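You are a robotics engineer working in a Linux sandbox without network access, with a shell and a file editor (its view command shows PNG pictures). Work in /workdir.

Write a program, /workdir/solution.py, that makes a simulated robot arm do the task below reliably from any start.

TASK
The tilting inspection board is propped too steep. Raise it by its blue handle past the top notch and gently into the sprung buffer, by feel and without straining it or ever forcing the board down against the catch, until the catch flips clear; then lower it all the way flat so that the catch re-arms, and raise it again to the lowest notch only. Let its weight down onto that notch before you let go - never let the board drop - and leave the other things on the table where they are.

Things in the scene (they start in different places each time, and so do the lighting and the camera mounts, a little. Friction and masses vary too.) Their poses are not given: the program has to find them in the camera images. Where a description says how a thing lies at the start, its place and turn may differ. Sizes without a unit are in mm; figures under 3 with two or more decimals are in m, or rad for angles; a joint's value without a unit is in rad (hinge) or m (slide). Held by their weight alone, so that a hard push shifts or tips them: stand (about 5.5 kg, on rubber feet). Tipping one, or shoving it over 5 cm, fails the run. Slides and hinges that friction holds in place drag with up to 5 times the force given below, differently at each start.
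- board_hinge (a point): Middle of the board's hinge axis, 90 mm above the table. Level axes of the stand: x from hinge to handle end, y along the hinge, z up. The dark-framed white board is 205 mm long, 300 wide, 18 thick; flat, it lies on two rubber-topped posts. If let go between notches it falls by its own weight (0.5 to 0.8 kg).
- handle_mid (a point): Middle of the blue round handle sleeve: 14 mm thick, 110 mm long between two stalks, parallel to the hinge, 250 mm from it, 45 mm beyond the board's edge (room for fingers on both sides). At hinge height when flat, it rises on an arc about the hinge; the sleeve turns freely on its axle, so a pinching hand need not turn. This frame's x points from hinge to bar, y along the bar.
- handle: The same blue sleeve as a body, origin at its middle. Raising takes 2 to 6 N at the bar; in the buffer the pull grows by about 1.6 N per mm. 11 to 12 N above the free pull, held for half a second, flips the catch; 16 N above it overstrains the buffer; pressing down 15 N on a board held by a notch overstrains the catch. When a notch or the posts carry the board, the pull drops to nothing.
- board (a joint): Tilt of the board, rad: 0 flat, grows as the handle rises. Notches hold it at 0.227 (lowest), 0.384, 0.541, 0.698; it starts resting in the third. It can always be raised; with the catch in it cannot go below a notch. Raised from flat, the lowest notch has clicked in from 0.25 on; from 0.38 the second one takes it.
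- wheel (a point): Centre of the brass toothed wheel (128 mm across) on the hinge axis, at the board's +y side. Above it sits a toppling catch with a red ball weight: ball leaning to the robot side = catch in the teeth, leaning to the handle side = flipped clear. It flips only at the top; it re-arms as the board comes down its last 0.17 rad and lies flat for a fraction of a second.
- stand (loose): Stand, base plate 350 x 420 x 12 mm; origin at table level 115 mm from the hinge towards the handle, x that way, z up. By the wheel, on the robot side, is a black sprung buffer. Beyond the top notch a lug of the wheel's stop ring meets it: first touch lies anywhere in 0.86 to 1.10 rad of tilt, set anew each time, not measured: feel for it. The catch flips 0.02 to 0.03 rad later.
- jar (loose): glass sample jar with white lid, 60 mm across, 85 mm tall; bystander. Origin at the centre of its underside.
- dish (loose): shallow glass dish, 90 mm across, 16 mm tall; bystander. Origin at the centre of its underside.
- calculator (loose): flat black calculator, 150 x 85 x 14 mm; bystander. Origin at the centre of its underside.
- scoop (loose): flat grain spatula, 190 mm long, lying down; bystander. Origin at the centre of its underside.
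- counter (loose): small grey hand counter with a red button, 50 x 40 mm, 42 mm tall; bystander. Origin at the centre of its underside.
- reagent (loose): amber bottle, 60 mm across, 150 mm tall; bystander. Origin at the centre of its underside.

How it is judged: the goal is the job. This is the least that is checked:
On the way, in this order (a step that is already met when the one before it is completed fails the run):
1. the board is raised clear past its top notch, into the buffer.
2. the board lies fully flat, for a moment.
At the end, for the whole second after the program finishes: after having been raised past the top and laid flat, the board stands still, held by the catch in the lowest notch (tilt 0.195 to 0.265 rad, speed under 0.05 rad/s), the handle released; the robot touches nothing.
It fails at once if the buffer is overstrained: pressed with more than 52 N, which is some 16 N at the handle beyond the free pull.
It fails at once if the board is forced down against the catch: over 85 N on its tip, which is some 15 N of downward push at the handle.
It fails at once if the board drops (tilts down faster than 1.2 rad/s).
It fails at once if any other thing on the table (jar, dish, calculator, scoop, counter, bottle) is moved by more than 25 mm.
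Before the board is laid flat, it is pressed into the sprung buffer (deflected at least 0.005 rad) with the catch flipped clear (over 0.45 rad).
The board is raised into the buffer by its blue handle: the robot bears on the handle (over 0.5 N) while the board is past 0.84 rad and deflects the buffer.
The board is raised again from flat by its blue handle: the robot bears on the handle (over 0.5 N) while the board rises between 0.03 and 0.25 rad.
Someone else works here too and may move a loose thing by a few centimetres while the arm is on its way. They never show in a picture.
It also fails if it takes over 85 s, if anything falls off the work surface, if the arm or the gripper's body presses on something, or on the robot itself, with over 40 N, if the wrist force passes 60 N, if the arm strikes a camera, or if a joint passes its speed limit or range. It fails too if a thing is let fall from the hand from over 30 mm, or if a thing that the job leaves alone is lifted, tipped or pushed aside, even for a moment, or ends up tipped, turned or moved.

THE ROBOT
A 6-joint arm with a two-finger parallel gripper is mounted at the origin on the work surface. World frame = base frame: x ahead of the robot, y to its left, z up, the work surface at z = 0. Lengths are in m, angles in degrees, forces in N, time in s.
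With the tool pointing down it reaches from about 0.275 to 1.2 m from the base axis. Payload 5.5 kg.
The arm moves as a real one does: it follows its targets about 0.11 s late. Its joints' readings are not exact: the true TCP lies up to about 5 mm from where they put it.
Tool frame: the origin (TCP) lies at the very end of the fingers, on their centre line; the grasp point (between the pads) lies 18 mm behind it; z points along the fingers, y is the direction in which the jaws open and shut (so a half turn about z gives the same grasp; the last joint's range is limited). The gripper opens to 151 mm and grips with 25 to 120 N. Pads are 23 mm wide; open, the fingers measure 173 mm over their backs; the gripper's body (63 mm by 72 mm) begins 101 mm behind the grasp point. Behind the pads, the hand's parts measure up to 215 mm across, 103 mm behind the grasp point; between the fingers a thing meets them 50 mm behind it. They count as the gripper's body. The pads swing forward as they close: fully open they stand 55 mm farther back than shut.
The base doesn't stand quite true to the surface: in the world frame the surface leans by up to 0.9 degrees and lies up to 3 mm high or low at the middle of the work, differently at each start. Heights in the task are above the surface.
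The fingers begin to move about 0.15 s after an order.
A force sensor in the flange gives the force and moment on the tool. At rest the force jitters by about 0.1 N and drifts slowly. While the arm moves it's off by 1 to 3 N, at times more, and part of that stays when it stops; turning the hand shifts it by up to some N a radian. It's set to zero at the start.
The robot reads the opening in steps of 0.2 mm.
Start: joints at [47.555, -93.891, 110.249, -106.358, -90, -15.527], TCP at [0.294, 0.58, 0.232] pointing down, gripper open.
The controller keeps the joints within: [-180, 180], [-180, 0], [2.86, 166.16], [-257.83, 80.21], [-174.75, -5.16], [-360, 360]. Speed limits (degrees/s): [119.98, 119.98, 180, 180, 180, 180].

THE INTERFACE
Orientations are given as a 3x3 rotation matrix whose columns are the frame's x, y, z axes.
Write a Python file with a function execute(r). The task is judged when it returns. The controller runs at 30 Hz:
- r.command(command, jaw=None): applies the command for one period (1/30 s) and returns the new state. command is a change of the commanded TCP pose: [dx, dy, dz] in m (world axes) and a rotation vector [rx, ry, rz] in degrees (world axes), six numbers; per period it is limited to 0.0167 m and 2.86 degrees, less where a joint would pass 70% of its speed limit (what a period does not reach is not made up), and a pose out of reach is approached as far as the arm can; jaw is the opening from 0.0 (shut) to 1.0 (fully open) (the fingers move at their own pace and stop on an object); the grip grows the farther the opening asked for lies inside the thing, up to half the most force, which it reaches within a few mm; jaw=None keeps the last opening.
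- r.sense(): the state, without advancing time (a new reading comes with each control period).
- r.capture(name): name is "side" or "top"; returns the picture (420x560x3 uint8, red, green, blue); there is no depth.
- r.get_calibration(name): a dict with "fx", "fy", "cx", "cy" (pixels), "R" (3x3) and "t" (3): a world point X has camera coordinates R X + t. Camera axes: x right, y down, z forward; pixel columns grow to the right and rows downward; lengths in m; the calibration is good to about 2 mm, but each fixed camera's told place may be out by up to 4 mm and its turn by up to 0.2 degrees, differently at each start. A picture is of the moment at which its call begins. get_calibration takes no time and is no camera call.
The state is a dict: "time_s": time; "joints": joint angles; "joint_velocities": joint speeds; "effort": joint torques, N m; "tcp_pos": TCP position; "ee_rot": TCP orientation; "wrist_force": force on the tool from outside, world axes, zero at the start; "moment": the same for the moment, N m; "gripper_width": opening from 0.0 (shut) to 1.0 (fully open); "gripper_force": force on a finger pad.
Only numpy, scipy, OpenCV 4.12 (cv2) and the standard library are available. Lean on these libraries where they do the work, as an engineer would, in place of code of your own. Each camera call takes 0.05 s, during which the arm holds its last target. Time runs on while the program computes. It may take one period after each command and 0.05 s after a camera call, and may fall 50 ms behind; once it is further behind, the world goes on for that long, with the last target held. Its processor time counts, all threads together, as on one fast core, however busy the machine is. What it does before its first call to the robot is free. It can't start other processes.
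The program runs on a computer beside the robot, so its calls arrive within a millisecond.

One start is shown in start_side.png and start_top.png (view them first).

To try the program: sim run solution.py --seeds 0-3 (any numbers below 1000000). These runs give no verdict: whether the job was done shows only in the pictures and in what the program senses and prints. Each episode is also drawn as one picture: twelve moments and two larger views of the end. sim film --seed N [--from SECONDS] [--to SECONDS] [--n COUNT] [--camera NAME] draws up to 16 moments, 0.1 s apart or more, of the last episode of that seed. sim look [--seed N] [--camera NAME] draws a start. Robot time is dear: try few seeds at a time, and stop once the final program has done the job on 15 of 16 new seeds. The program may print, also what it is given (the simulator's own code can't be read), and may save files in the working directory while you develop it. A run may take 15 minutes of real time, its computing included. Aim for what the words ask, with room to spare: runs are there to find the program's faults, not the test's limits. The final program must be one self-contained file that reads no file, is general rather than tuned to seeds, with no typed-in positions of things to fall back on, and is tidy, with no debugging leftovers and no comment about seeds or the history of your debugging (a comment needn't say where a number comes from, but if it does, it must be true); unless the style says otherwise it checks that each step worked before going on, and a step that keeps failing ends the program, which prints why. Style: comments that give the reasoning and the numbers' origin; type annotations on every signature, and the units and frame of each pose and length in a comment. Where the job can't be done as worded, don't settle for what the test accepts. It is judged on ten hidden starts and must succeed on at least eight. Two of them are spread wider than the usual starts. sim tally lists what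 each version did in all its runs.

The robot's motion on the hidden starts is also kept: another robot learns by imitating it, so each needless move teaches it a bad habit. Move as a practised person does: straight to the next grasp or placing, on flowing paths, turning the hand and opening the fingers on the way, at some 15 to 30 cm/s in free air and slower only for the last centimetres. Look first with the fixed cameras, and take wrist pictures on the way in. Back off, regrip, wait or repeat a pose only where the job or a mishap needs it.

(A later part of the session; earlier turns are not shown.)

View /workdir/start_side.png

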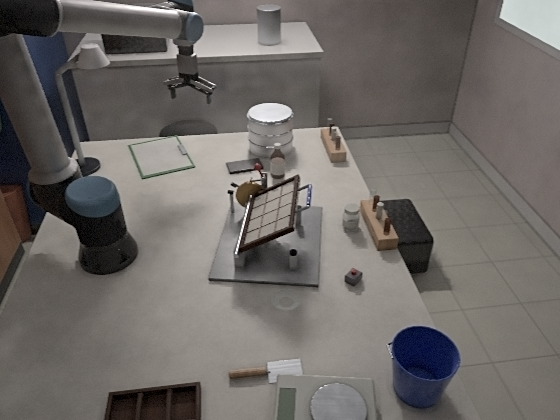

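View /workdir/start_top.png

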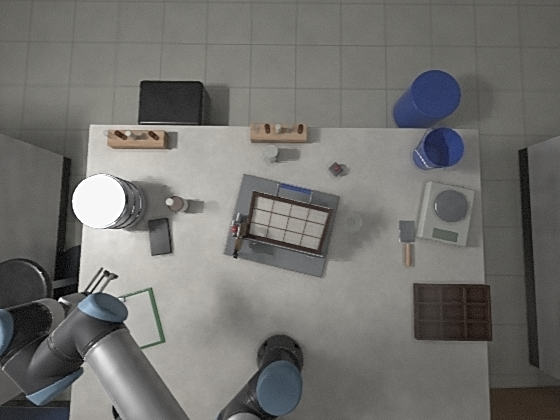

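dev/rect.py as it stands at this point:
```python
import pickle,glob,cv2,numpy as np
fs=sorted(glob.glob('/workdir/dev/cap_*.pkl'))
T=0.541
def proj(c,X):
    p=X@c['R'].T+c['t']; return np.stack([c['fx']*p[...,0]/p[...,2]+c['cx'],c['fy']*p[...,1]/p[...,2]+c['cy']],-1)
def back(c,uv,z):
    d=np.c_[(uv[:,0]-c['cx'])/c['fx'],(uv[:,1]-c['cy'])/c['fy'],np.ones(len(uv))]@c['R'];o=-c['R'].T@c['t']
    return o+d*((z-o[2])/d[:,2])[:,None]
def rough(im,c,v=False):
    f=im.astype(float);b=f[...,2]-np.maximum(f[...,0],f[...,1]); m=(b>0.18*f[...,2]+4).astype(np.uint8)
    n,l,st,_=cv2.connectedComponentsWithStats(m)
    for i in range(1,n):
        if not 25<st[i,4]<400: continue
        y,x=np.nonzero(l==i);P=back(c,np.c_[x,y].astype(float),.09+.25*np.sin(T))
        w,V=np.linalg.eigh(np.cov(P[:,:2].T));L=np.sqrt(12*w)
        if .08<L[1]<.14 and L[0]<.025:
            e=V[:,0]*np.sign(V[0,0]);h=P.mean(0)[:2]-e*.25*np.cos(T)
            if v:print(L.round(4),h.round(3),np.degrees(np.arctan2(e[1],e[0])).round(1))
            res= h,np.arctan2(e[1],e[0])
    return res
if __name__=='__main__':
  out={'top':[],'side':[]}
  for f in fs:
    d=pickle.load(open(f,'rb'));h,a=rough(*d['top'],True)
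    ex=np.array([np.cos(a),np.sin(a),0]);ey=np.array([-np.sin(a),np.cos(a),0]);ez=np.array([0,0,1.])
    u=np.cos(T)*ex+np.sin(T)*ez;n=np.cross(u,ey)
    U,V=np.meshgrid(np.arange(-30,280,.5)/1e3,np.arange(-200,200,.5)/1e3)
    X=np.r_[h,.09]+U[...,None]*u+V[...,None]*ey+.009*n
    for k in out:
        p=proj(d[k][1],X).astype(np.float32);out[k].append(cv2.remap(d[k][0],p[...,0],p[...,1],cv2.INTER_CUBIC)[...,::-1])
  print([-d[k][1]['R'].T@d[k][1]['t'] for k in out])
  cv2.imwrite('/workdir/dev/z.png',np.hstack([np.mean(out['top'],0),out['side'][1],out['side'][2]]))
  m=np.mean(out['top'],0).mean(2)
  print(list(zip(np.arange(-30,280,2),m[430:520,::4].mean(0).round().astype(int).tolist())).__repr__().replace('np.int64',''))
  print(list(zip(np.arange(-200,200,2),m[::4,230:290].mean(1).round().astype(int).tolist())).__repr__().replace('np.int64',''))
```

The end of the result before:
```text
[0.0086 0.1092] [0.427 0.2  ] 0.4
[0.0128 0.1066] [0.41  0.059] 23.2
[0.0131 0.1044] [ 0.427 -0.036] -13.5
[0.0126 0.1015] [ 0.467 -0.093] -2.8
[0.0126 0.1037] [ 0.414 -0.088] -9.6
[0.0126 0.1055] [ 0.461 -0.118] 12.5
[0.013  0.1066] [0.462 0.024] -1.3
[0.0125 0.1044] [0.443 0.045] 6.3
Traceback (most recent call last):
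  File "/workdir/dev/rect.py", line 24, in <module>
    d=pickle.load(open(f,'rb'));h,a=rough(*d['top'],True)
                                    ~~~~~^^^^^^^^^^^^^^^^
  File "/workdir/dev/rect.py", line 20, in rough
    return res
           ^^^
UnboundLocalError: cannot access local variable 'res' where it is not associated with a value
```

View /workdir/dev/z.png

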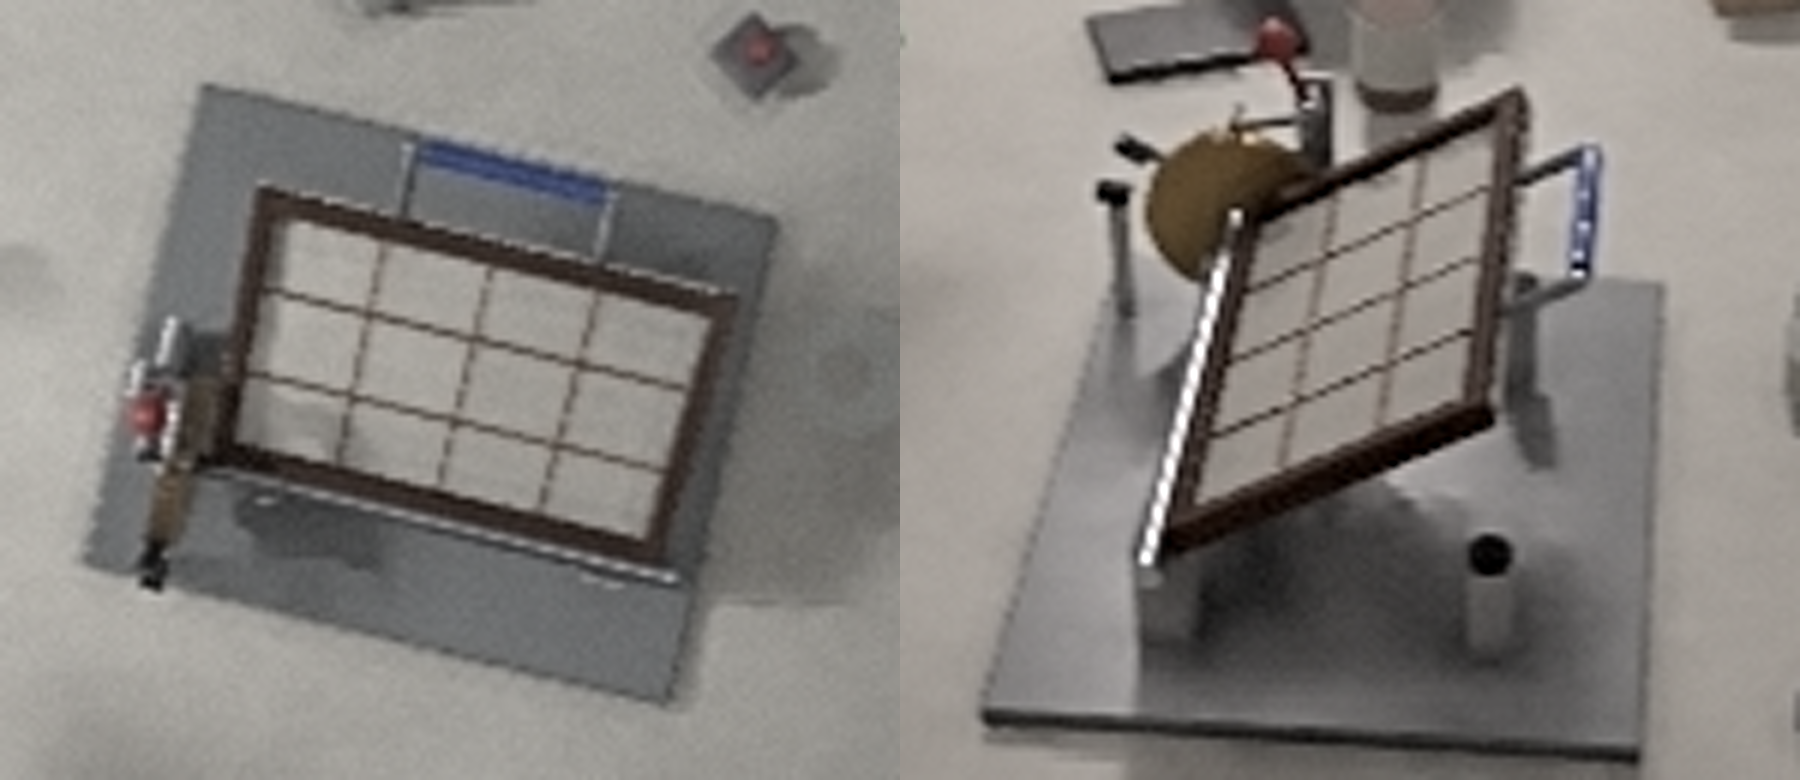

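```bash
cd /workdir; python3 - <<'E'
s=open('dev/rect.py').read()
s=s.replace("def rough(im,c,v=False):","def rough(im,c,v=False):\n    for th in (.22,.15,.3,.1):\n        r=rough1(im,c,v,th)\n        if r: return r\ndef rough1(im,c,v,th):\n    res=None").replace("0.18*f[...,2]+4","th*f[...,2]").replace("f=im.astype(float)","f=cv2.GaussianBlur(im.astype(float),(0,0),.8)").replace("print(L.round(4)","print(th,L.round(4)")
open('dev/rect.py','w').write(s)
E
python3 dev/rect.py
```

View /workdir/dev/z.png

```text
0.22 [0.0081 0.1006] [0.427 0.201] 0.4
0.22 [0.0111 0.1016] [0.409 0.06 ] 22.9
0.22 [0.0127 0.1006] [ 0.426 -0.038] -13.0
0.22 [0.01   0.0986] [ 0.466 -0.101] -1.7
0.22 [0.011  0.0984] [ 0.414 -0.087] -9.4
0.22 [0.0107 0.1005] [ 0.46  -0.116] 12.2
0.22 [0.0115 0.1016] [0.461 0.025] -1.4
0.22 [0.0116 0.1006] [0.443 0.044] 6.6
0.15 [0.0124 0.1018] [0.445 0.1  ] 14.5
0.15 [0.0208 0.1389] [-0.324  0.788] -0.8
0.22 [0.011  0.1002] [ 0.456 -0.116] 14.6
0.22 [0.0111 0.0994] [ 0.439 -0.08 ] -7.3
0.22 [0.0129 0.1007] [0.4   0.101] -7.8
0.22 [0.0086 0.0962] [0.445 0.158] 9.7
0.22 [0.0094 0.0956] [ 0.43  -0.026] -6.4
0.22 [0.0073 0.0946] [0.418 0.013] -0.3
0.22 [0.0126 0.1023] [0.39  0.083] -7.6
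0.22 [0.0126 0.1351] [1.209 0.267] -0.9
0.22 [0.0123 0.1002] [0.439 0.021] 7.9
0.22 [0.0091 0.0906] [ 0.481 -0.101] 3.0
0.22 [0.0113 0.1052] [ 0.489 -0.128] 10.9
0.22 [0.0096 0.092 ] [0.445 0.089] -11.9
[array([ 0.5024931 , -0.02573204,  1.30236654]), array([ 0.43325104, -1.32178345,  1.09832898])]
[((-30), 81), ((-28), 81), ((-26), 81), ((-24), 81), ((-22), 81), ((-20), 81), ((-18), 80), ((-16), 80), ((-14), 80), ((-12), 80), ((-10), 80), ((-8), 79), ((-6), 78), ((-4), 78), ((-2), 80), ((0), 86), ((2), 93), ((4), 96), ((6), 90), ((8), 77), ((10), 65), ((12), 56), ((14), 51), ((16), 50), ((18), 51), ((20), 51), ((22), 51), ((24), 53), ((26), 63), ((28), 83), ((30), 108), ((32), 128), ((34), 138), ((36), 139), ((38), 137), ((40), 136), ((42), 136), ((44), 137), ((46), 139), ((48), 142), ((50), 143), ((52), 144), ((54), 144), ((56), 145), ((58), 145), ((60), 145), ((62), 145), ((64), 146), ((66), 147), ((68), 148), ((70), 149), ((72), 150), ((74), 149), ((76), 140), ((78), 118), ((80), 98), ((82), 98), ((84), 119), ((86), 141), ((88), 151), ((90), 152), ((92), 152), ((94), 151), ((96), 151), ((98), 151), ((100), 150), ((102), 150), ((104), 151), ((106), 151), ((108), 151), ((110), 151), ((112), 151), ((114), 152), ((116), 151), ((118), 151), ((120), 151), ((122), 151), ((124), 152), ((126), 152), ((128), 153), ((130), 154), ((132), 155), ((134), 154), ((136), 143), ((138), 119), ((140), 97), ((142), 99), ((144), 124), ((146), 146), ((148), 154), ((150), 155), ((152), 154), ((154), 154), ((156), 153), ((158), 152), ((160), 152), ((162), 152), ((164), 152), ((166), 152), ((168), 152), ((170), 150), ((172), 148), ((174), 146), ((176), 144), ((178), 142), ((180), 141), ((182), 141), ((184), 141), ((186), 141), ((188), 136), ((190), 118), ((192), 86), ((194), 59), ((196), 47), ((198), 46), ((200), 49), ((202), 53), ((204), 58), ((206), 66), ((208), 85), ((210), 113), ((212), 131), ((214), 129), ((216), 117), ((218), 111), ((220), 110), ((222), 111), ((224), 111), ((226), 112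), ((228), 112), ((230), 113), ((232), 113), ((234), 113), ((236), 114), ((238), 116), ((240), 118), ((242), 121), ((244), 120), ((246), 106), ((248), 85), ((250), 73), ((252), 77), ((254), 87), ((256), 94), ((258), 96), ((260), 103), ((262), 118), ((264), 131), ((266), 136), ((268), 140), ((270), 147), ((272), 155), ((274), 162), ((276), 166), ((278), 167)]
[((-200), 133), ((-198), 132), ((-196), 131), ((-194), 130), ((-192), 128), ((-190), 125), ((-188), 123), ((-186), 121), ((-184), 119), ((-182), 118), ((-180), 116), ((-178), 114), ((-176), 111), ((-174), 108), ((-172), 106), ((-170), 105), ((-168), 103), ((-166), 101), ((-164), 97), ((-162), 92), ((-160), 89), ((-158), 87), ((-156), 88), ((-154), 88), ((-152), 86), ((-150), 78), ((-148), 67), ((-146), 57), ((-144), 52), ((-142), 49), ((-140), 52), ((-138), 62), ((-136), 80), ((-134), 100), ((-132), 118), ((-130), 128), ((-128), 134), ((-126), 137), ((-124), 138), ((-122), 139), ((-120), 139), ((-118), 141), ((-116), 143), ((-114), 146), ((-112), 147), ((-110), 147), ((-108), 146), ((-106), 146), ((-104), 146), ((-102), 146), ((-100), 146), ((-98), 146), ((-96), 146), ((-94), 146), ((-92), 145), ((-90), 145), ((-88), 145), ((-86), 145), ((-84), 145), ((-82), 145), ((-80), 145), ((-78), 145), ((-76), 145), ((-74), 144), ((-72), 139), ((-70), 129), ((-68), 117), ((-66), 110), ((-64), 117), ((-62), 130), ((-60), 139), ((-58), 144), ((-56), 147), ((-54), 148), ((-52), 148), ((-50), 148), ((-48), 148), ((-46), 148), ((-44), 148), ((-42), 148), ((-40), 149), ((-38), 149), ((-36), 149), ((-34), 149), ((-32), 149), ((-30), 148), ((-28), 148), ((-26), 148), ((-24), 147), ((-22), 147), ((-20), 147), ((-18), 146), ((-16), 146), ((-14), 146), ((-12), 146), ((-10), 146), ((-8), 146), ((-6), 143), ((-4), 136), ((-2), 125), ((0), 116), ((2), 118), ((4), 130), ((6), 140), ((8), 145), ((10), 148), ((12), 149), ((14), 150), ((16), 149), ((18), 149), ((20), 149), ((22), 150), ((24), 150), ((26), 150), ((28), 151), ((30), 151), ((32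), 151), ((34), 151), ((36), 151), ((38), 151), ((40), 151), ((42), 151), ((44), 151), ((46), 150), ((48), 150), ((50), 150), ((52), 150), ((54), 150), ((56), 150), ((58), 150), ((60), 147), ((62), 141), ((64), 130), ((66), 120), ((68), 120), ((70), 128), ((72), 139), ((74), 147), ((76), 151), ((78), 153), ((80), 153), ((82), 153), ((84), 153), ((86), 153), ((88), 153), ((90), 153), ((92), 154), ((94), 154), ((96), 154), ((98), 153), ((100), 153), ((102), 153), ((104), 153), ((106), 153), ((108), 153), ((110), 153), ((112), 153), ((114), 152), ((116), 150), ((118), 145), ((120), 139), ((122), 131), ((124), 123), ((126), 116), ((128), 111), ((130), 107), ((132), 101), ((134), 88), ((136), 72), ((138), 60), ((140), 56), ((142), 55), ((144), 55), ((146), 59), ((148), 66), ((150), 74), ((152), 82), ((154), 87), ((156), 89), ((158), 90), ((160), 90), ((162), 90), ((164), 90), ((166), 90), ((168), 90), ((170), 91), ((172), 91), ((174), 91), ((176), 92), ((178), 96), ((180), 103), ((182), 111), ((184), 118), ((186), 126), ((188), 134), ((190), 141), ((192), 144), ((194), 143), ((196), 135), ((198), 130)]
[ WARN:0@1.545] global loadsave.cpp:1063 imwrite_ Unsupported depth image for selected encoder is fallbacked to CV_8U.
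```

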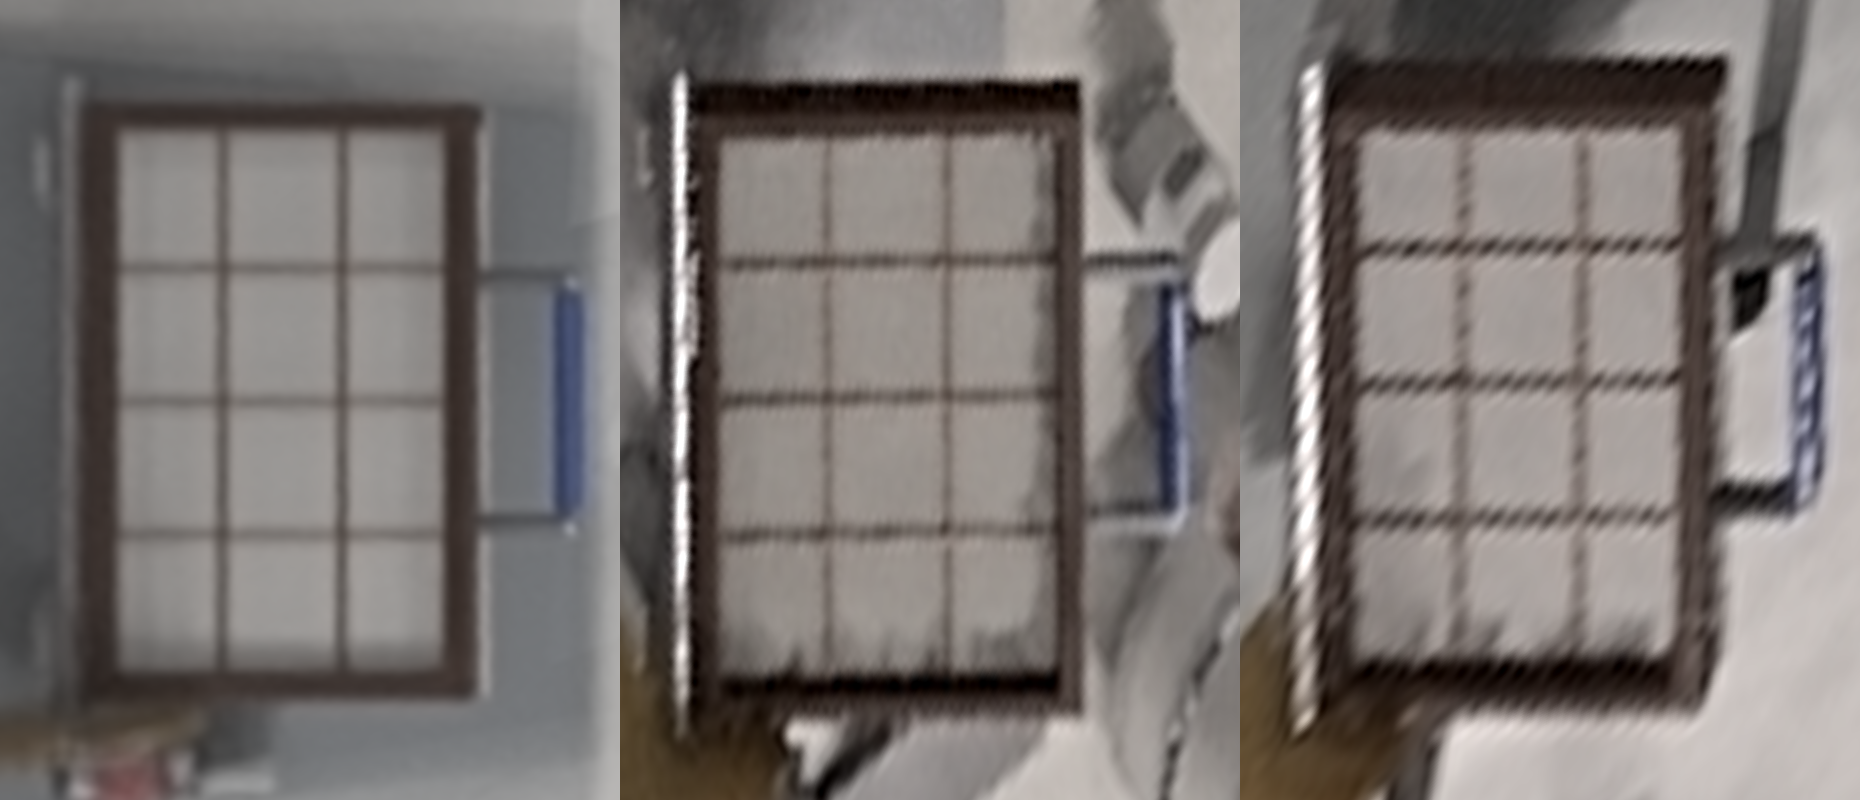

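```bash
cd /workdir; cat > dev/cal.py <<'E'
import sys;sys.path.insert(0,'/workdir/dev')
from rect import *
from scipy.optimize import least_squares
from scipy.ndimage import map_coordinates as mc
def W(p,L):
    a=p[3];ex=np.array([np.cos(a),np.sin(a),0]);ey=np.array([-np.sin(a),np.cos(a),0]);ez=np.array([0,0,1.])
    u=np.cos(T)*ex+np.sin(T)*ez;n=np.cross(u,ey);return p[:3]+L@np.array([u,ey,n])
D=[pickle.load(open(f,'rb')) for f in fs]
P=[]
for i,d in enumerate(D):
    im=d['top'][0].copy(); im[330:]=0; im[:110]=0
    h,a=rough(im,d['top'][1]);P.append(np.r_[h,.09,a])
g=np.array([.076,.136,.0665,0.001])
def segs(g):
    S=[]
    for u in g[:2]:
        for v in (-.1,-.033,.033,.095):S.append(((u,v,g[3]),0))
    for v in (-g[2],0,g[2]):
        for u in (.05,.106,.162):S.append(((u,v,g[3]),1))
    return S
def meas(d,k,p,g,R):
    im=d[k][0].astype(float).mean(2);o=[];s=np.arange(-R,R,.00025)
    for c,ax in segs(g):
        L=np.zeros((len(s),11,3))+c;L[...,ax]+=s[:,None];L[...,1-ax]+=np.linspace(-.018,.018,11)
        q=proj(d[k][1],W(p,L));pr=mc(im,[q[...,1],q[...,0]],order=1).mean(1);pr=cv2.GaussianBlur(pr,(0,0),5).ravel()
        o.append(q[pr.argmin(),5])
    return np.array(o)
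def res(d,k,p,g,m):
    S=segs(g);c=np.array([s[0] for s in S]);t=np.array([np.eye(3)[1-s[1]]*.01 for s in S])
    a=proj(d[k][1],W(p,c));b=proj(d[k][1],W(p,c+t))-a;b/=np.linalg.norm(b,axis=1)[:,None]
    return (m-a)[:,0]*b[:,1]-(m-a)[:,1]*b[:,0]
R=[]
for d,p0 in zip(D,P):
    ps={}
    p=p0.copy()
    for k in('top','side'):
        for Rr in(.016,.012,.008):
            m=meas(d,k,p,g,Rr);s=least_squares(lambda x:res(d,k,np.r_[x[:2],.09,x[2]],g,m),p[[0,1,3]],loss='soft_l1',f_scale=.3);p=np.r_[s.x[:2],.09,s.x[2]]
        ps[k]=(p.copy(),m,s.fun.std())
    R.append(ps)
    # handle in each view
    hh=[]
    for k in ps:
        s=np.arange(-.014,.0141,.0005);L=np.zeros((len(s),21,3));L[...,0]=.25;L[...,1]=np.linspace(-.04,.04,21)
        X=W(ps[k][0],L);a=ps[k][0][3];X+=s[:,None,None]*np.array([np.cos(a),np.sin(a),0]);q=proj(d[k][1],X)
        f=d[k][0].astype(float);b=f[...,2]-f[...,0];pr=mc(b,[q[...,1],q[...,0]],order=1).mean(1);pr=np.maximum(pr-.5*(pr.max()+pr.min())*.8,0);hh.append(pr@s/pr.sum()*1e3)
    print(((ps['top'][0]-p0)*[1e3,1e3,1,57.3]).round(1),((ps['side'][0]-ps['top'][0])*[1e3,1e3,1,57.3]).round(1),round(ps['top'][2],2),round(ps['side'][2],2),np.round(hh,1))
for k in('top','side'):
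  s=least_squares(lambda x:np.concatenate([res(d,k,np.r_[x[2+3*i:4+3*i],.09,x[4+3*i]],np.array([g[0],x[0],x[1],g[3]]),R[i][k][1]) for i,d in enumerate(D)]),np.r_[g[1:3],np.concatenate([r[k][0][[0,1,3]] for r in R])])
  print(s.x[:2])
E
python3 dev/cal.py
```

```text
[0.6 1.4 0.  0.4] [  4.2 -11.1   0.    0. ] 0.17 0.21 [2.2 1.8]
[-0.2 -0.7  0.   0.1] [-4.7  4.9  0.  -0.1] 0.14 0.22 [0.6 0.4]
[0.3 1.2 0.  0. ] [-2.2  0.9  0.   0.5] 0.11 0.18 [-0.4  0.1]
[ 2.1  7.2  0.  -0.9] [ 0.1 -0.3  0.   0.4] 0.17 0.26 [-0.1  0.5]
[ 0.9 -1.6  0.   0.1] [ 0.5 -9.5  0.   0.1] 0.09 0.07 [-1.3 -2. ]
[-0.5 -1.1  0.   0.3] [-0.5  5.5  0.   0.1] 0.13 0.24 [0.8 1. ]
[ 1.4 -1.   0.   0.6] [-2.5  5.8  0.   0.1] 0.54 0.18 [-1.6 -0.3]
[-0.4  0.3  0.  -0.1] [-1.4 -6.8  0.   0. ] 0.13 0.16 [ 0.2 -0.6]
[-0.3 -2.6  0.   0.2] [ 4.9  8.7  0.  -0.4] 0.16 0.21 [0.2 0.1]
[-1.1  1.1  0.  -0.2] [-10.4   2.2   0.   -0.1] 0.12 0.22 [1.6 0.9]
[-0.7  0.2  0.   0.6] [-1.9 12.   0.   0.3] 0.13 0.33 [0.4 2. ]
[0.5 0.  0.  0.3] [ 3.5  1.5  0.  -0.1] 0.07 0.06 [-0.1  0.2]
[ 1.8  1.1  0.  -0.1] [-9.4 -1.6  0.   0.7] 0.09 0.14 [0.5 1.3]
[-0.   3.5  0.  -0.2] [-5.9  3.5  0.  -0. ] 0.12 0.23 [1.4 1.4]
[ 1.2  6.6  0.  -0.8] [-0.8 -5.9  0.   0.3] 0.21 0.15 [ 0.6 -0.1]
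[ 0.2  0.7  0.  -0.3] [ 0.1 -8.7  0.  -0.1] 0.09 0.06 [ 0.4 -0.6]
[-0.8  1.9  0.   0. ] [0.2 3.3 0.  0.3] 0.11 0.1 [1.7 1.5]
[ 0.  -3.6  0.   0.5] [ 2.7 -4.5  0.   0. ] 0.39 0.16 [-1.  -0.4]
[ 1.6  1.6  0.  -0.1] [-0.7  9.9  0.   0. ] 0.09 0.18 [-1.  2.]
[1.7 3.9 0.  0.3] [-2.2 -1.2  0.   0.2] 0.09 0.14 [-0.9 -0.3]
[0.13641384 0.06693621]
[0.13641243 0.06751806]
```

```bash
cd /workdir; cat > solution.py <<'E'
"""Reset the tilting inspection board to its lowest notch.

The fixed cameras find the board by the grid on its face. The hand pinches the blue sleeve
and leads it along its arc, giving way across the arc and feeling along it: up into the
buffer until the catch flips, down onto the posts, up past the lowest notch, down onto it.

Units are m, rad, N and s. "World" is the robot's base frame. The "stand frame" has its
origin in the middle of the hinge, x level towards the handle, y along the hinge, z up. The
"board frame" is the stand frame turned about y by the tilt. A "stand pose" is the array
(x, y, z, yaw) of the stand frame in the world.
"""
from __future__ import annotations

from typing import Any, Callable

import cv2
import numpy as np
from scipy.interpolate import BPoly
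from scipy.spatial.transform import Rotation

Array = np.ndarray
UP = np.array([0.0, 0.0, 1.0])

# The robot, from its description.
DT = 1 / 30             # s, control period
JAW_SPAN = 0.151        # m, opening at jaw = 1
PAD_DEPTH = 0.018       # m, from the TCP back to the middle of the pads

# The board, from the task.
HINGE_HEIGHT = 0.090    # m above the table
RADIUS = 0.250          # m, hinge to sleeve
SLEEVE = 0.014          # m, thickness of the sleeve
START_TILT = 0.541      # rad, third notch
TOP_NOTCH = 0.698       # rad
LOW_NOTCH = 0.227       # rad
BUFFER_RANGE = (0.86, 1.10)  # rad, where the buffer may first be touched
BUFFER_RATE = 1600.0    # N/m at the handle

# The grid on the board's face in the board frame (m), measured in the cameras' pictures.
GRID_X = (0.076, 0.1363)
GRID_Y = (-0.0672, 0.0, 0.0672)
CELL_X = (0.050, 0.106, 0.162)
CELL_Y = (-0.100, -0.0336, 0.0336, 0.097)
GRID_Z = 0.001
MIN_MATCH = 0.3

LEAN = np.radians(15)
OPENING = 0.040
HOVER = 0.050


class StepFailed(Exception):
    """A step did not work; the message says why."""


# ---------------------------------------------------------------------------- geometry

def board_axes(yaw: float, tilt: float) -> Array:
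    """Board frame in the world. Columns: hinge to handle, along the hinge, way of raising."""
    return Rotation.from_euler("yz", [-tilt, yaw]).as_matrix()


def handle_point(stand: Array, tilt: float) -> Array:
    """Middle of the sleeve (world, m) for a stand pose and a tilt (rad)."""
    return stand[:3] + RADIUS * board_axes(stand[3], tilt)[:, 0]


def hand_rotation(yaw: float) -> Rotation:
    """Tool frame in the world: fingers down and LEAN inwards, jaws across the sleeve."""
    outward, along, normal = board_axes(yaw, -LEAN).T
    return Rotation.from_matrix(np.column_stack([along, outward, -normal]))


def ease(share: float) -> float:
    """Minimum-jerk progress (0 to 1) after the given share of a move's time."""
    s = min(max(share, 0.0), 1.0)
    return s ** 3 * (10 - 15 * s + 6 * s * s)


# ------------------------------------------------------------------------------ vision

def grid_model() -> tuple[Array, Array]:
    """Sample points on the board's face (stand frame at START_TILT, m) and their weights."""
    spread = (-0.016, 0.0, 0.016)
    lines = [(x, y + d) for x in GRID_X for y in CELL_Y for d in spread]
    lines += [(x + d, y) for y in GRID_Y for x in CELL_X for d in spread]
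    cells = [(x + d, y + d) for x in CELL_X for y in CELL_Y for d in (-0.008, 0.008)]
    points = np.array([(x, y, GRID_Z) for x, y in lines + cells])
    weights = np.r_[np.full(len(lines), 1 / len(lines)), np.full(len(cells), -1 / len(cells))]
    return points @ board_axes(0.0, START_TILT).T, weights


GRID_POINTS, GRID_WEIGHTS = grid_model()


class View:
    """One picture of a fixed camera, with that camera's calibration."""

    def __init__(self, r: Any, name: str) -> None:
        self.rgb = r.capture(name)
        cal = r.get_calibration(name)
        self.focal = np.array([cal["fx"], cal["fy"]])
        self.centre = np.array([cal["cx"], cal["cy"]])
        self.rot, self.shift = np.asarray(cal["R"]), np.asarray(cal["t"])
        self.eye = -self.rot.T @ self.shift  # world, m
        grey = cv2.cvtColor(self.rgb, cv2.COLOR_RGB2GRAY).astype(np.float32)
        grey = cv2.GaussianBlur(grey, (0, 0), 0.7)
        ground = cv2.morphologyEx(grey, cv2.MORPH_CLOSE, np.ones((5, 5), np.uint8))
        self.lines = np.minimum((ground - grey) / (ground + 10), 0.3) / 0.3

    def project(self, points: Array) -> Array:
        """Pixels (column, row) of world points (m)."""
        local = points @ self.rot.T + self.shift
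        return local[..., :2] / local[..., 2:] * self.focal + self.centre

    def lift(self, pixels: Array, height: float) -> Array:
        """World points (m) seen at these pixels on the level plane z = height."""
        rays = np.c_[(pixels - self.centre) / self.focal, np.ones(len(pixels))] @ self.rot
        return self.eye + rays * ((height - self.eye[2]) / rays[:, 2:])

    def fit_grid(self, stand: Array, reach: float, turn: float) -> tuple[Array, float]:
        """Best stand pose within about +-reach (m) and +-turn (rad) of a guess, and its match."""
        step = 0.004
        for _ in range(4):
            moves = np.arange(-round(reach / step), round(reach / step) + 1) * step
            shifts = np.stack(np.meshgrid(moves, moves, [0.0]), -1).reshape(-1, 1, 3)
            count = round(turn / (10 * step))
            best = (-np.inf, stand)
            middle = GRID_POINTS.mean(0)
            pivot = stand[:3] + board_axes(stand[3], 0.0) @ middle
            for yaw in stand[3] + np.arange(-count, count + 1) * 10 * step:
                axes = board_axes(yaw, 0.0)
                hinge = pivot - axes @ middle
                pixels = self.project(hinge + GRID_POINTS @ axes.T + shifts).astype(np.float32)
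                match = cv2.remap(self.lines, pixels, None, cv2.INTER_LINEAR) @ GRID_WEIGHTS
                i = int(match.argmax())
                if match[i] > best[0]:
                    best = (float(match[i]), np.r_[hinge + shifts[i, 0], yaw])
            stand = best[1]
            reach, turn, step = step, 10 * step, step / 2
        return stand, best[0]

    def sleeve_guesses(self) -> list[Array]:
        """Stand poses suggested by the blue bars of the sleeve's size in this picture."""
        red, green, blue = cv2.split(cv2.GaussianBlur(self.rgb, (0, 0), 0.8).astype(np.float32))
        blueness = (blue - np.maximum(red, green)) / (blue + 10)
        height = HINGE_HEIGHT + RADIUS * np.sin(START_TILT)
        guesses: list[Array] = []
        for level in (0.18, 0.12, 0.26, 0.08):
            blobs, _ = cv2.findContours((blueness > level).astype(np.uint8), cv2.RETR_EXTERNAL,
                                        cv2.CHAIN_APPROX_NONE)
            for blob in blobs:
                if not 35 < len(blob) < 120:
                    continue
                outline = self.lift(blob[:, 0].astype(float), height)[:, :2]
                middle, sides, angle = cv2.minAreaRect(outline.astype(np.float32))
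                if not (0.07 < max(sides) < 0.14 and min(sides) < 0.028):
                    continue
                yaw = np.radians(angle) + (np.pi / 2 if sides[0] > sides[1] else 0.0)
                yaw = (yaw + np.pi / 2) % np.pi - np.pi / 2
                guess = np.r_[np.r_[middle, height] - RADIUS * board_axes(yaw, START_TILT)[:, 0], yaw]
                if all(np.linalg.norm(guess[:2] - other[:2]) > 0.01 for other in guesses):
                    guesses.append(guess)
        return guesses


def find_stand(r: Any) -> tuple[Array, Array]:
    """The stand pose from both cameras, and the same as the side camera alone sees it."""
    top, side = View(r, "top"), View(r, "side")
    fits = [top.fit_grid(guess, 0.016, 0.08) for guess in top.sleeve_guesses()]
    if not fits:
        raise StepFailed("the top camera shows no blue handle")
    by_top, match = max(fits, key=lambda fit: fit[1])
    by_side, side_match = side.fit_grid(by_top, 0.028, 0.04)
    print("match", len(fits), round(match, 2), round(side_match, 2), by_top.round(4), ((by_side - by_top) * 1e3).round(1))
    if min(match, side_match) < MIN_MATCH:
        raise StepFailed("the board's grid is not where its handle suggests")
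    sight = handle_point(by_side, START_TILT) - side.eye
    along = sight[:2] / np.linalg.norm(sight[:2])
    across = np.array([-along[1], along[0]])
    gap = by_side[:2] - by_top[:2]
    stand = by_top.copy()
    stand[:2] += 0.5 * (gap @ across) * across
    stand[2] -= 0.4 * (gap @ along) * sight[2] / np.linalg.norm(sight[:2])
    stand[3] = (by_top[3] + by_side[3]) / 2
    return stand, by_side


def stand_shift(r: Any, by_side: Array) -> Array:
    """How the stand pose has changed since the side camera saw it at by_side."""
    side = View(r, "side")
    now, match = side.fit_grid(by_side, 0.004, 0.0)
    print("relook", round(match, 2), ((now - by_side) * 1e3).round(1))
    if match < MIN_MATCH or np.linalg.norm(now[:2] - by_side[:2]) > 0.003:
        now, match = side.fit_grid(by_side, 0.064, 0.2)
        print("relook wide", round(match, 2), ((now - by_side) * 1e3).round(1))
    if match < MIN_MATCH:
        raise StepFailed("the side camera has lost the board")
    return now - by_side


# --------------------------------------------------------------------------------- arm

class Arm:
    """Keeps the commanded pose of the grasp point (world, m) and a zeroed wrist force."""

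    def __init__(self, r: Any) -> None:
        self.r = r
        self.state = r.sense()
        self.rot = Rotation.from_matrix(self.state["ee_rot"])
        self.point = self.measured_point()
        self.zero = np.zeros(3)

    def measured_point(self) -> Array:
        """The grasp point (world, m) by the joints' readings."""
        return self.state["tcp_pos"] - PAD_DEPTH * np.asarray(self.state["ee_rot"])[:, 2]

    def force(self) -> Array:
        """Force on the hand (world, N)."""
        return self.state["wrist_force"] - self.zero

    def opening(self) -> float:
        """Gap between the pads (m)."""
        return self.state["gripper_width"] * JAW_SPAN

    def step(self, point: Array, rot: Rotation | None = None, opening: float | None = None) -> None:
        """Command for one period a grasp point (world, m), a tool frame and an opening (m)."""
        rot = self.rot if rot is None else rot
        move = point - self.point + PAD_DEPTH * (rot.apply(UP) - self.rot.apply(UP))
        turn = (rot * self.rot.inv()).as_rotvec(degrees=True)
        jaw = None if opening is None else opening / JAW_SPAN
        self.state = self.r.command(np.r_[move, turn], jaw)
        self.point, self.rot = point.copy(), rot

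    def sweep(self, via: list[Array], rot: Rotation, seconds: float, opening: float | None = None,
              guard: float = np.inf) -> bool:
        """Ease along the Bezier curve through these control points (world, m)."""
        curve = BPoly(np.array([self.point, *via])[:, None], [0, 1])
        first = self.rot
        turn = (rot * first.inv()).as_rotvec()
        start_force = self.force()
        steps = int(np.ceil(seconds / DT))
        for i in range(1, steps + 1):
            share = ease(i / steps)
            self.step(curve(share), Rotation.from_rotvec(share * turn) * first, opening)
            if np.linalg.norm(self.force() - start_force) > guard:
                return False
        return True


def reach(arm: Arm, stand: Array, by_side: Array) -> Array:
    rot = hand_rotation(stand[3])
    back = -rot.apply(UP)
    hover = handle_point(stand, START_TILT) + HOVER * back
    way = hover - arm.point
    arm.sweep([arm.point + 0.2 * way + 0.10 * UP, hover - 0.2 * way + 0.10 * back, hover], rot,
              0.7 + np.linalg.norm(way) / 0.33, OPENING)
    stand = stand + stand_shift(arm.r, by_side)
    grasp = handle_point(stand, START_TILT)
    if not arm.sweep([grasp + HOVER * back, grasp], hand_rotation(stand[3]), 0.8, guard=8):
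        raise StepFailed("bump")
    return stand


def pinch(arm: Arm) -> None:
    across = arm.rot.as_matrix()[:, 1]
    forces = []
    for _ in range(5):
        arm.step(arm.point)
        forces.append(arm.state["wrist_force"])
    arm.zero = np.mean(forces[-3:], 0)
    asked, left, touched = OPENING, 0.0, False
    for _ in range(90):
        asked = max(asked - 0.018 * DT, 0.006)
        push = arm.force() @ across
        if not touched and abs(push) > 1.5:
            touched = True
            left = np.sign(push) * max(arm.opening() - SLEEVE, 0.0) / 2
            print("touch", arm.opening(), push)
        move = np.clip(left, -0.025 * DT, 0.025 * DT)
        left -= move
        arm.step(arm.point + move * across, opening=asked)
        if asked <= 0.006 and arm.state["gripper_force"] > 20:
            break
    print("grip", arm.opening(), arm.state["gripper_force"], arm.force())


class Lever:
    def __init__(self, arm: Arm, yaw: float) -> None:
        self.arm, self.yaw = arm, yaw
        self.hinge = arm.point - RADIUS * board_axes(yaw, START_TILT)[:, 0]
        self.target = START_TILT
        self.speed = 0.0
        self.trace = []

    def tilt(self) -> float:
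        x, _, z = (self.arm.measured_point() - self.hinge) @ board_axes(self.yaw, 0.0)
        return float(np.arctan2(z, x))

    def pull(self) -> float:
        return float(-self.arm.force() @ board_axes(self.yaw, self.tilt())[:, 2])

    def step(self, speed: float) -> None:
        self.speed += np.clip(speed - self.speed, -0.5 * DT, 0.5 * DT)
        self.target += self.speed * DT / RADIUS
        axes = board_axes(self.yaw, self.tilt())
        strain = self.arm.force() @ axes[:, :2]
        strain -= np.clip(strain, -2.0, 2.0)
        self.hinge = self.hinge + axes[:, :2] @ np.clip(0.0004 * strain, -0.01, 0.01) * DT
        self.arm.step(self.hinge + RADIUS * board_axes(self.yaw, self.target)[:, 0])
        self.trace.append((self.arm.state["time_s"], self.target, self.tilt(), self.pull(), *(self.arm.force() @ axes[:, :2]), *self.hinge))
        if np.linalg.norm(self.arm.force()) > 35:
            raise StepFailed("force")

    def go(self, goal, speed, end=0.0, stop=lambda: False):
        sign = np.sign(goal - self.target)
        while (left := sign * (goal - self.target) * RADIUS) > 1e-4:
            self.step(sign * min(speed, np.sqrt(end ** 2 + 2 * 0.2 * left), max(end, left / DT)))
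            if stop():
                return True
        return False

    def hold(self, seconds):
        for _ in range(round(seconds / DT)):
            self.step(0.0)


def execute(r: Any) -> None:
    stand, by_side = find_stand(r)
    arm = Arm(r)
    stand = reach(arm, stand, by_side)
    pinch(arm)
    lever = Lever(arm, stand[3])
    r.lever, r.stand = lever, by_side
    lever.go(0.80, 0.08, 0.02)
    def free():
        t = np.array(lever.trace[-60:])
        m = (t[:, 2] < t[-1, 2] - 0.015) & (t[:, 2] > t[-1, 2] - 0.05)
        return np.median(t[m, 3])
    lever.go(1.16, 0.02, 0.02, lambda: lever.tilt() > 0.82 and lever.pull() - free() > 3.5)
    base = free()
    print("touch", lever.tilt(), base)
    for i in range(75):
        lever.step(np.clip((base + 12.5 - lever.pull()) * 0.001, -0.01, 0.006))
        if i % 15 == 0:
            r.capture("side")
    r.capture("side")
    lever.go(0.74, 0.08, 0.03)
    if lever.go(0.64, 0.03, 0.03, lambda: lever.pull() < -3):
        raise StepFailed("catch")
    lever.go(0.06, 0.10, 0.015)
    lever.go(-0.06, 0.015, 0.015, lambda: lever.pull() < -2)
    lever.hold(0.6)
    r.capture("side")
    print("flat", lever.tilt())
    lever.go(0.31, 0.08)
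    lever.go(0.18, 0.015, 0.015, lambda: lever.pull() < -1)
    lever.hold(0.4)
    print("notch", lever.tilt())
    for _ in range(15):
        arm.step(arm.point, opening=OPENING)
    arm.sweep([arm.point - 0.08 * arm.rot.apply(UP)], arm.rot, 0.8)
    r.capture("side")
E
cat > dev/wrap.py <<'E'

_exec = execute
class _R:
    def __init__(s,r): s.r=r; s.log=[]; s.pics=[]
    def command(s,c,j=None):
        st=s.r.command(c,j); s.log.append((np.array(c),j,st)); return st
    def sense(s): return s.r.sense()
    def get_calibration(s,n): return s.r.get_calibration(n)
    def capture(s,n):
        im=s.r.capture(n); s.pics.append((n,s.r.sense()['time_s'],im,s.r.get_calibration(n))); return im
_L=[]
_li=Lever.__init__
def _li2(s,*a,**k):
    _li(s,*a,**k); s._t=[]; _L.append(s)
Lever.__init__=_li2
_ls=Lever.step
def _ls2(s,*a,**k):
    try: _ls(s,*a,**k)
    finally: s._t.append((s.arm.state['time_s'],s.target,s.tilt(),s.pull(),*(s.arm.force()@board_axes(s.yaw,s.tilt())[:,:2]),*s.hinge))
Lever.step=_ls2
def execute(r):
    import pickle,time
    w=_R(r)
    try: _exec(w)
    finally:
        fn='/workdir/dev/log_%d.pkl'%time.time_ns()
        pickle.dump(dict(log=w.log,pics=w.pics,trace=[t for l in _L for t in l._t]),open(fn,'wb')); print(fn)
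E
cat > dev/vtest.py <<'E'
import sys,glob,pickle,time;sys.path.insert(0,'/workdir')
from solution import *
class F:
    def __init__(s,d):s.d=d
    def capture(s,n):return s.d[n][0]
    def get_calibration(s,n):return s.d[n][1]
for f in sorted(glob.glob('/workdir/dev/cap_*.pkl')):
    r=F(pickle.load(open(f,'rb')));t=time.process_time();st,bs=find_stand(r);t1=time.process_time()
    v=View(r,'side');a=v.fit_grid(bs,.004,0);t2=time.process_time();b=v.fit_grid(bs+[.03,-.035,0,.1],.064,.2);t3=time.process_time()
    print('   ',st.round(4),((b[0]-bs)*1e3).round(1),np.round([t1-t,t2-t1,t3-t2],3), 'wrong',round(v.fit_grid(bs+[.06,0,0,0],.016,.08)[1],2),round(v.fit_grid(bs+[0,.067,0,0],.016,.08)[1],2))
E
python3 dev/vtest.py
```

```text
match 1 0.61 0.52 [0.4274 0.202  0.09   0.0167] [  4.5 -10.1   0.  -10. ]
    [0.4302 0.2016 0.0878 0.0117] [ 55.6 -25.5   0.   45. ] [0.024 0.005 0.054] wrong 0.56 0.41
match 1 0.58 0.43 [0.4094 0.059  0.09   0.4025] [ -5.3   5.3   0.  -10. ]
    [0.4065 0.0593 0.0911 0.3975] [78.1 -0.9  0.  25. ] [0.024 0.004 0.047] wrong 0.49 0.34
match 3 0.66 0.63 [ 0.4261 -0.0376  0.09   -0.2251] [-1.6  1.6  0.   5. ]
    [ 0.4252 -0.0375  0.0904 -0.2226] [51.5 26.5  0.   5. ] [0.027 0.004 0.052] wrong 0.6 0.44
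match 3 0.61 0.64 [ 0.4673 -0.0938  0.09   -0.0391] [0.5 0.  0.  0. ]
    [ 0.4675 -0.0939  0.09   -0.0391] [55.9 35.6  0.   5. ] [0.026 0.004 0.046] wrong 0.36 0.48
match 1 0.63 0.6 [ 0.4152 -0.0885  0.09   -0.1651] [ 0.5 -9.5  0.   0. ]
    [ 0.4163 -0.0887  0.0873 -0.1651] [ 0.1 -0.   0.   0. ] [0.018 0.004 0.061] wrong 0.33 0.48
match 2 0.6 0.46 [ 0.4592 -0.1169  0.09    0.2208] [-0.6  5.9  0.  -5. ]
    [ 0.4584 -0.1168  0.0916  0.2183] [ 71.4 -19.4   0.   35. ] [0.024 0.004 0.062] wrong 0.48 0.43
match 3 0.6 0.51 [ 0.4623  0.0251  0.09   -0.0152] [-2.   5.5  0.   5. ]
    [ 0.4608  0.0253  0.0913 -0.0127] [56.7 42.   0.   0. ] [0.027 0.005 0.047] wrong 0.43 0.41
match 2 0.66 0.42 [0.4426 0.0443 0.09   0.1136] [-1.5 -7.   0.   0. ]
    [0.4423 0.0443 0.0881 0.1136] [ 62.8 -23.9   0.   20. ] [0.022 0.004 0.065] wrong 0.49 0.37
match 1 0.59 0.5 [0.4447 0.0985 0.09   0.2552] [  5.8   8.9   0.  -10. ]
    [0.4469 0.0982 0.0923 0.2502] [-0.2  0.6  0.  -5. ] [0.019 0.004 0.045] wrong 0.41 0.42
match 2 0.55 0.48 [ 0.455  -0.1152  0.09    0.253 ] [-10.6   2.4   0.   -5. ]
    [ 0.4496 -0.1144  0.0902  0.2505] [ 73.2 -17.4   0.   35. ] [0.029 0.006 0.067] wrong 0.48 0.44
match 1 0.53 0.38 [ 0.4379 -0.0797  0.09   -0.1173] [-2.1 12.6  0.   5. ]
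    [ 0.436  -0.0794  0.0936 -0.1148] [ 54.2  30.9   0.  -10. ] [0.024 0.004 0.046] wrong 0.3 0.33
match 2 0.65 0.48 [ 0.4001  0.1005  0.09   -0.13  ] [ 3.6  1.4  0.  -5. ]
    [ 0.4018  0.1002  0.0905 -0.1325] [52.2 35.6  0.  10. ] [0.024 0.005 0.062] wrong 0.27 0.38
match 3 0.52 0.47 [0.4464 0.1594 0.09   0.1634] [-9.9 -0.9  0.   5. ]
    [0.4417 0.1601 0.0894 0.1659] [ 71.8 -11.2  -0.   45. ] [0.027 0.004 0.044] wrong 0.56 0.47
match 2 0.62 0.64 [ 0.4295 -0.0227  0.09   -0.1144] [-6.4  3.4  0.  -5. ]
    [ 0.4261 -0.0222  0.0907 -0.1169] [54.2 33.5  0.   0. ] [0.023 0.004 0.061] wrong 0.44 0.5
match 1 0.52 0.65 [ 0.4194  0.019   0.09   -0.016 ] [-1.  -5.5  0.  -5. ]
    [ 0.4193  0.019   0.0885 -0.0185] [55.3 42.6  0.   5. ] [0.023 0.004 0.043] wrong 0.47 0.48
match 2 0.68 0.61 [ 0.3903  0.0833  0.09   -0.1379] [-0.4 -9.1 -0.  -5. ]
    [ 0.3906  0.0833  0.0876 -0.1404] [52.8 37.   0.   5. ] [0.02  0.004 0.061] wrong 0.46 0.52
match 2 0.51 0.51 [0.4379 0.0229 0.09   0.1433] [-0.1  4.4  0.  -5. ]
    [0.4376 0.0229 0.0911 0.1408] [ 67.7 -20.    0.   60. ] [0.024 0.004 0.045] wrong 0.54 0.49
match 3 0.56 0.63 [ 0.4809 -0.1045  0.09    0.0615] [ 2.5 -5.5  0.   0. ]
    [ 0.4827 -0.1049  0.0887  0.0615] [ 0. -0.  0.  0.] [0.026 0.004 0.068] wrong 0.36 0.46
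match 1 0.54 0.56 [ 0.4904 -0.1274  0.09    0.1881] [-0.4  9.6  0.   5. ]
    [ 0.4892 -0.1271  0.0926  0.1906] [ 73.1 -19.3   0.   40. ] [0.022 0.004 0.049] wrong 0.56 0.52
match 2 0.55 0.51 [ 0.4463  0.0923  0.09   -0.2031] [-2.  -0.5  0.   0. ]
    [ 0.4453  0.0925  0.0898 -0.2031] [55.2 32.6  0.  15. ] [0.023 0.004 0.061] wrong 0.31 0.41
```

```bash
cd /workdir; python3 - <<'E'
s=open('solution.py').read()
a=s.index('def grid_model');b=s.index('class View')
s=s[:a]+'''def board_model() -> tuple[Array, Array]:
    """Sample points on the board (stand frame at START_TILT, m) and what each lies on."""
    spread = (-0.016, 0.0, 0.016)
    parts = {
        "line": [(x, y + d, GRID_Z) for x in GRID_X for y in CELL_Y for d in spread]
        + [(x + d, y, GRID_Z) for y in GRID_Y for x in CELL_X for d in spread],
        "cell": [(x + d, y + d, GRID_Z) for x in CELL_X for y in CELL_Y for d in (-0.008, 0.008)],
        "frame": [(x, y, FRAME_Z) for x in FRAME_X for y in CELL_Y]
        + [(x, y, FRAME_Z) for y in FRAME_Y for x in CELL_X + GRID_X],
    }
    points = np.array([point for part in parts.values() for point in part])
    kinds = np.array([kind for kind, part in parts.items() for _ in part])
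    return points @ board_axes(0.0, START_TILT).T, kinds


MODEL_POINTS, MODEL_KINDS = board_model()


'''+s[b:]
s=s.replace("GRID_Z = 0.001\n","GRID_Z = 0.001\nFRAME_X = (0.019, 0.198)\nFRAME_Y = (-0.143, 0.143)\nFRAME_Z = 0.009\n")
s=s.replace("GRID_POINTS","MODEL_POINTS")
s=s.replace('''        self.lines = np.minimum((ground - grey) / (ground + 10), 0.3) / 0.3
''','''        lines = np.minimum((ground - grey) / (ground + 10), 0.3) / 0.3
        self.features = cv2.merge([lines, grey])
''')
s=s.replace('''                pixels = self.project(hinge + MODEL_POINTS @ axes.T + shifts).astype(np.float32)
                match = cv2.remap(self.lines, pixels, None, cv2.INTER_LINEAR) @ GRID_WEIGHTS
''','''                match = self.match(hinge + MODEL_POINTS @ axes.T + shifts)
''')
s=s.replace('''    def fit_grid(''','''    def match(self, points: Array) -> Array:
        """How well (up to 1) each row of placed model points (world, m) fits the picture."""
        pixels = self.project(points).astype(np.float32)
        lines, grey = cv2.split(cv2.remap(self.features, pixels, None, cv2.INTER_LINEAR))
        cell, frame = MODEL_KINDS == "cell", MODEL_KINDS == "frame"
        grid = lines[:, MODEL_KINDS == "line"].mean(1) - lines[:, cell].mean(1)
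        contrast = grey[:, cell].mean(1) - grey[:, frame].mean(1)
        scatter = grey[:, cell].std(1) + grey[:, frame].std(1)
        return grid * np.clip(contrast / (2 * scatter + 1), 0, 1)

    def fit_grid(''')
open('solution.py','w').write(s)
E
python3 dev/vtest.py
```

```text
match 1 0.61 0.52 [0.4274 0.202  0.09   0.0167] [  4.5 -10.1   0.  -10. ]
    [0.4302 0.2016 0.0878 0.0117] [0.  0.5 0.  0. ] [0.033 0.006 0.096] wrong 0.06 0.15
match 1 0.58 0.43 [0.4094 0.059  0.09   0.4025] [ -5.3   5.3   0.  -10. ]
    [0.4065 0.0593 0.0911 0.3975] [ 0.2  0.1  0.  -0. ] [0.027 0.006 0.07 ] wrong 0.1 0.03
match 3 0.66 0.63 [ 0.4261 -0.0376  0.09   -0.2251] [-1.6  1.6  0.   5. ]
    [ 0.4252 -0.0375  0.0904 -0.2226] [0.1 0.3 0.  0. ] [0.036 0.006 0.068] wrong 0.17 0.1
match 3 0.61 0.64 [ 0.4673 -0.0934  0.09   -0.0441] [ 0.5 -0.4  0.   5. ]
    [ 0.4676 -0.0934  0.0899 -0.0416] [-0.1  0.5  0.   0. ] [0.036 0.005 0.065] wrong 0.12 0.11
match 1 0.63 0.6 [ 0.4152 -0.0885  0.09   -0.1651] [ 0.5 -9.5  0.   0. ]
    [ 0.4163 -0.0887  0.0873 -0.1651] [ 0.1 -0.1  0.   0. ] [0.021 0.006 0.07 ] wrong 0.12 0.11
match 2 0.6 0.46 [ 0.4592 -0.1169  0.09    0.2208] [-0.6  5.9  0.  -5. ]
    [ 0.4584 -0.1168  0.0916  0.2183] [ 0.2  0.2  0.  -0. ] [0.028 0.006 0.07 ] wrong 0.09 0.08
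match 3 0.6 0.51 [ 0.4623  0.0251  0.09   -0.0152] [-2.5  6.   0.   0. ]
    [ 0.4605  0.0254  0.0914 -0.0152] [ 0.2 -0.   0.   0. ] [0.034 0.007 0.074] wrong 0.08 0.11
match 2 0.66 0.42 [0.4426 0.0443 0.09   0.1136] [-1.5 -7.   0.   0. ]
    [0.4423 0.0443 0.0881 0.1136] [ 0.1 -0.1  0.   0. ] [0.029 0.006 0.073] wrong 0.07 0.11
match 1 0.59 0.5 [0.4447 0.0985 0.09   0.2552] [  5.8   8.9   0.  -10. ]
    [0.4469 0.0982 0.0923 0.2502] [-0.1  0.1  0.   0. ] [0.024 0.006 0.095] wrong 0.06 0.11
match 2 0.55 0.48 [ 0.455  -0.1152  0.09    0.253 ] [-10.6   2.4   0.   -5. ]
    [ 0.4496 -0.1144  0.0902  0.2505] [-0.1  0.1  0.  -0. ] [0.03  0.006 0.065] wrong 0.06 0.09
match 1 0.53 0.38 [ 0.4379 -0.0797  0.09   -0.1173] [-2.5 12.   0.   0. ]
    [ 0.4358 -0.0794  0.0934 -0.1173] [0.6 0.5 0.  5. ] [0.023 0.006 0.091] wrong 0.09 0.07
match 2 0.65 0.48 [ 0.4001  0.1005  0.09   -0.13  ] [ 3.6  1.4 -0.  -5. ]
    [ 0.4018  0.1003  0.0905 -0.1325] [-0.2 -0.1  0.   0. ] [0.033 0.007 0.071] wrong 0.09 0.15
match 3 0.52 0.47 [0.4464 0.1594 0.09   0.1634] [-9.9 -0.9 -0.   5. ]
    [0.4417 0.1601 0.0894 0.1659] [-0.4 -0.2  0.  -0. ] [0.038 0.006 0.097] wrong 0.07 0.16
match 2 0.62 0.64 [ 0.4295 -0.0227  0.09   -0.1144] [-6.4  3.4  0.  -5. ]
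    [ 0.4261 -0.0222  0.0907 -0.1169] [ 0.2 -0.1  0.   0. ] [0.031 0.006 0.075] wrong 0.19 0.19
match 1 0.52 0.65 [ 0.4194  0.019   0.09   -0.016 ] [-1.  -5.6  0.  -5. ]
    [ 0.4193  0.019   0.0885 -0.0185] [-0.2 -0.5  0.   5. ] [0.024 0.006 0.108] wrong 0.05 0.12
match 2 0.68 0.61 [ 0.3903  0.0833  0.09   -0.1379] [-0.4 -9.1  0.  -5. ]
    [ 0.3906  0.0833  0.0876 -0.1404] [-0.1 -0.1  0.   0. ] [0.033 0.006 0.067] wrong 0.17 0.27
match 2 0.51 0.51 [0.4379 0.0229 0.09   0.1433] [-0.1  4.4  0.  -5. ]
    [0.4376 0.0229 0.0911 0.1408] [-0.1 -0.2  0.   0. ] [0.03  0.006 0.105] wrong 0.09 0.26
match 3 0.56 0.63 [ 0.4809 -0.1045  0.09    0.0615] [ 2.5 -5.5  0.   0. ]
    [ 0.4827 -0.1049  0.0887  0.0615] [ 0.  -0.1  0.   0. ] [0.037 0.007 0.071] wrong 0.05 0.12
match 1 0.54 0.56 [ 0.4904 -0.1274  0.09    0.1881] [-0.4  9.6  0.   5. ]
    [ 0.4892 -0.1271  0.0926  0.1906] [-0.  -0.2  0.   5. ] [0.024 0.006 0.092] wrong 0.07 0.13
match 2 0.55 0.51 [ 0.4463  0.0924  0.09   -0.2031] [-2.  -0.5  0.   0. ]
    [ 0.4454  0.0925  0.0898 -0.2031] [-0.2 -0.6  0.   5. ] [0.03  0.007 0.069] wrong 0.12 0.14
```

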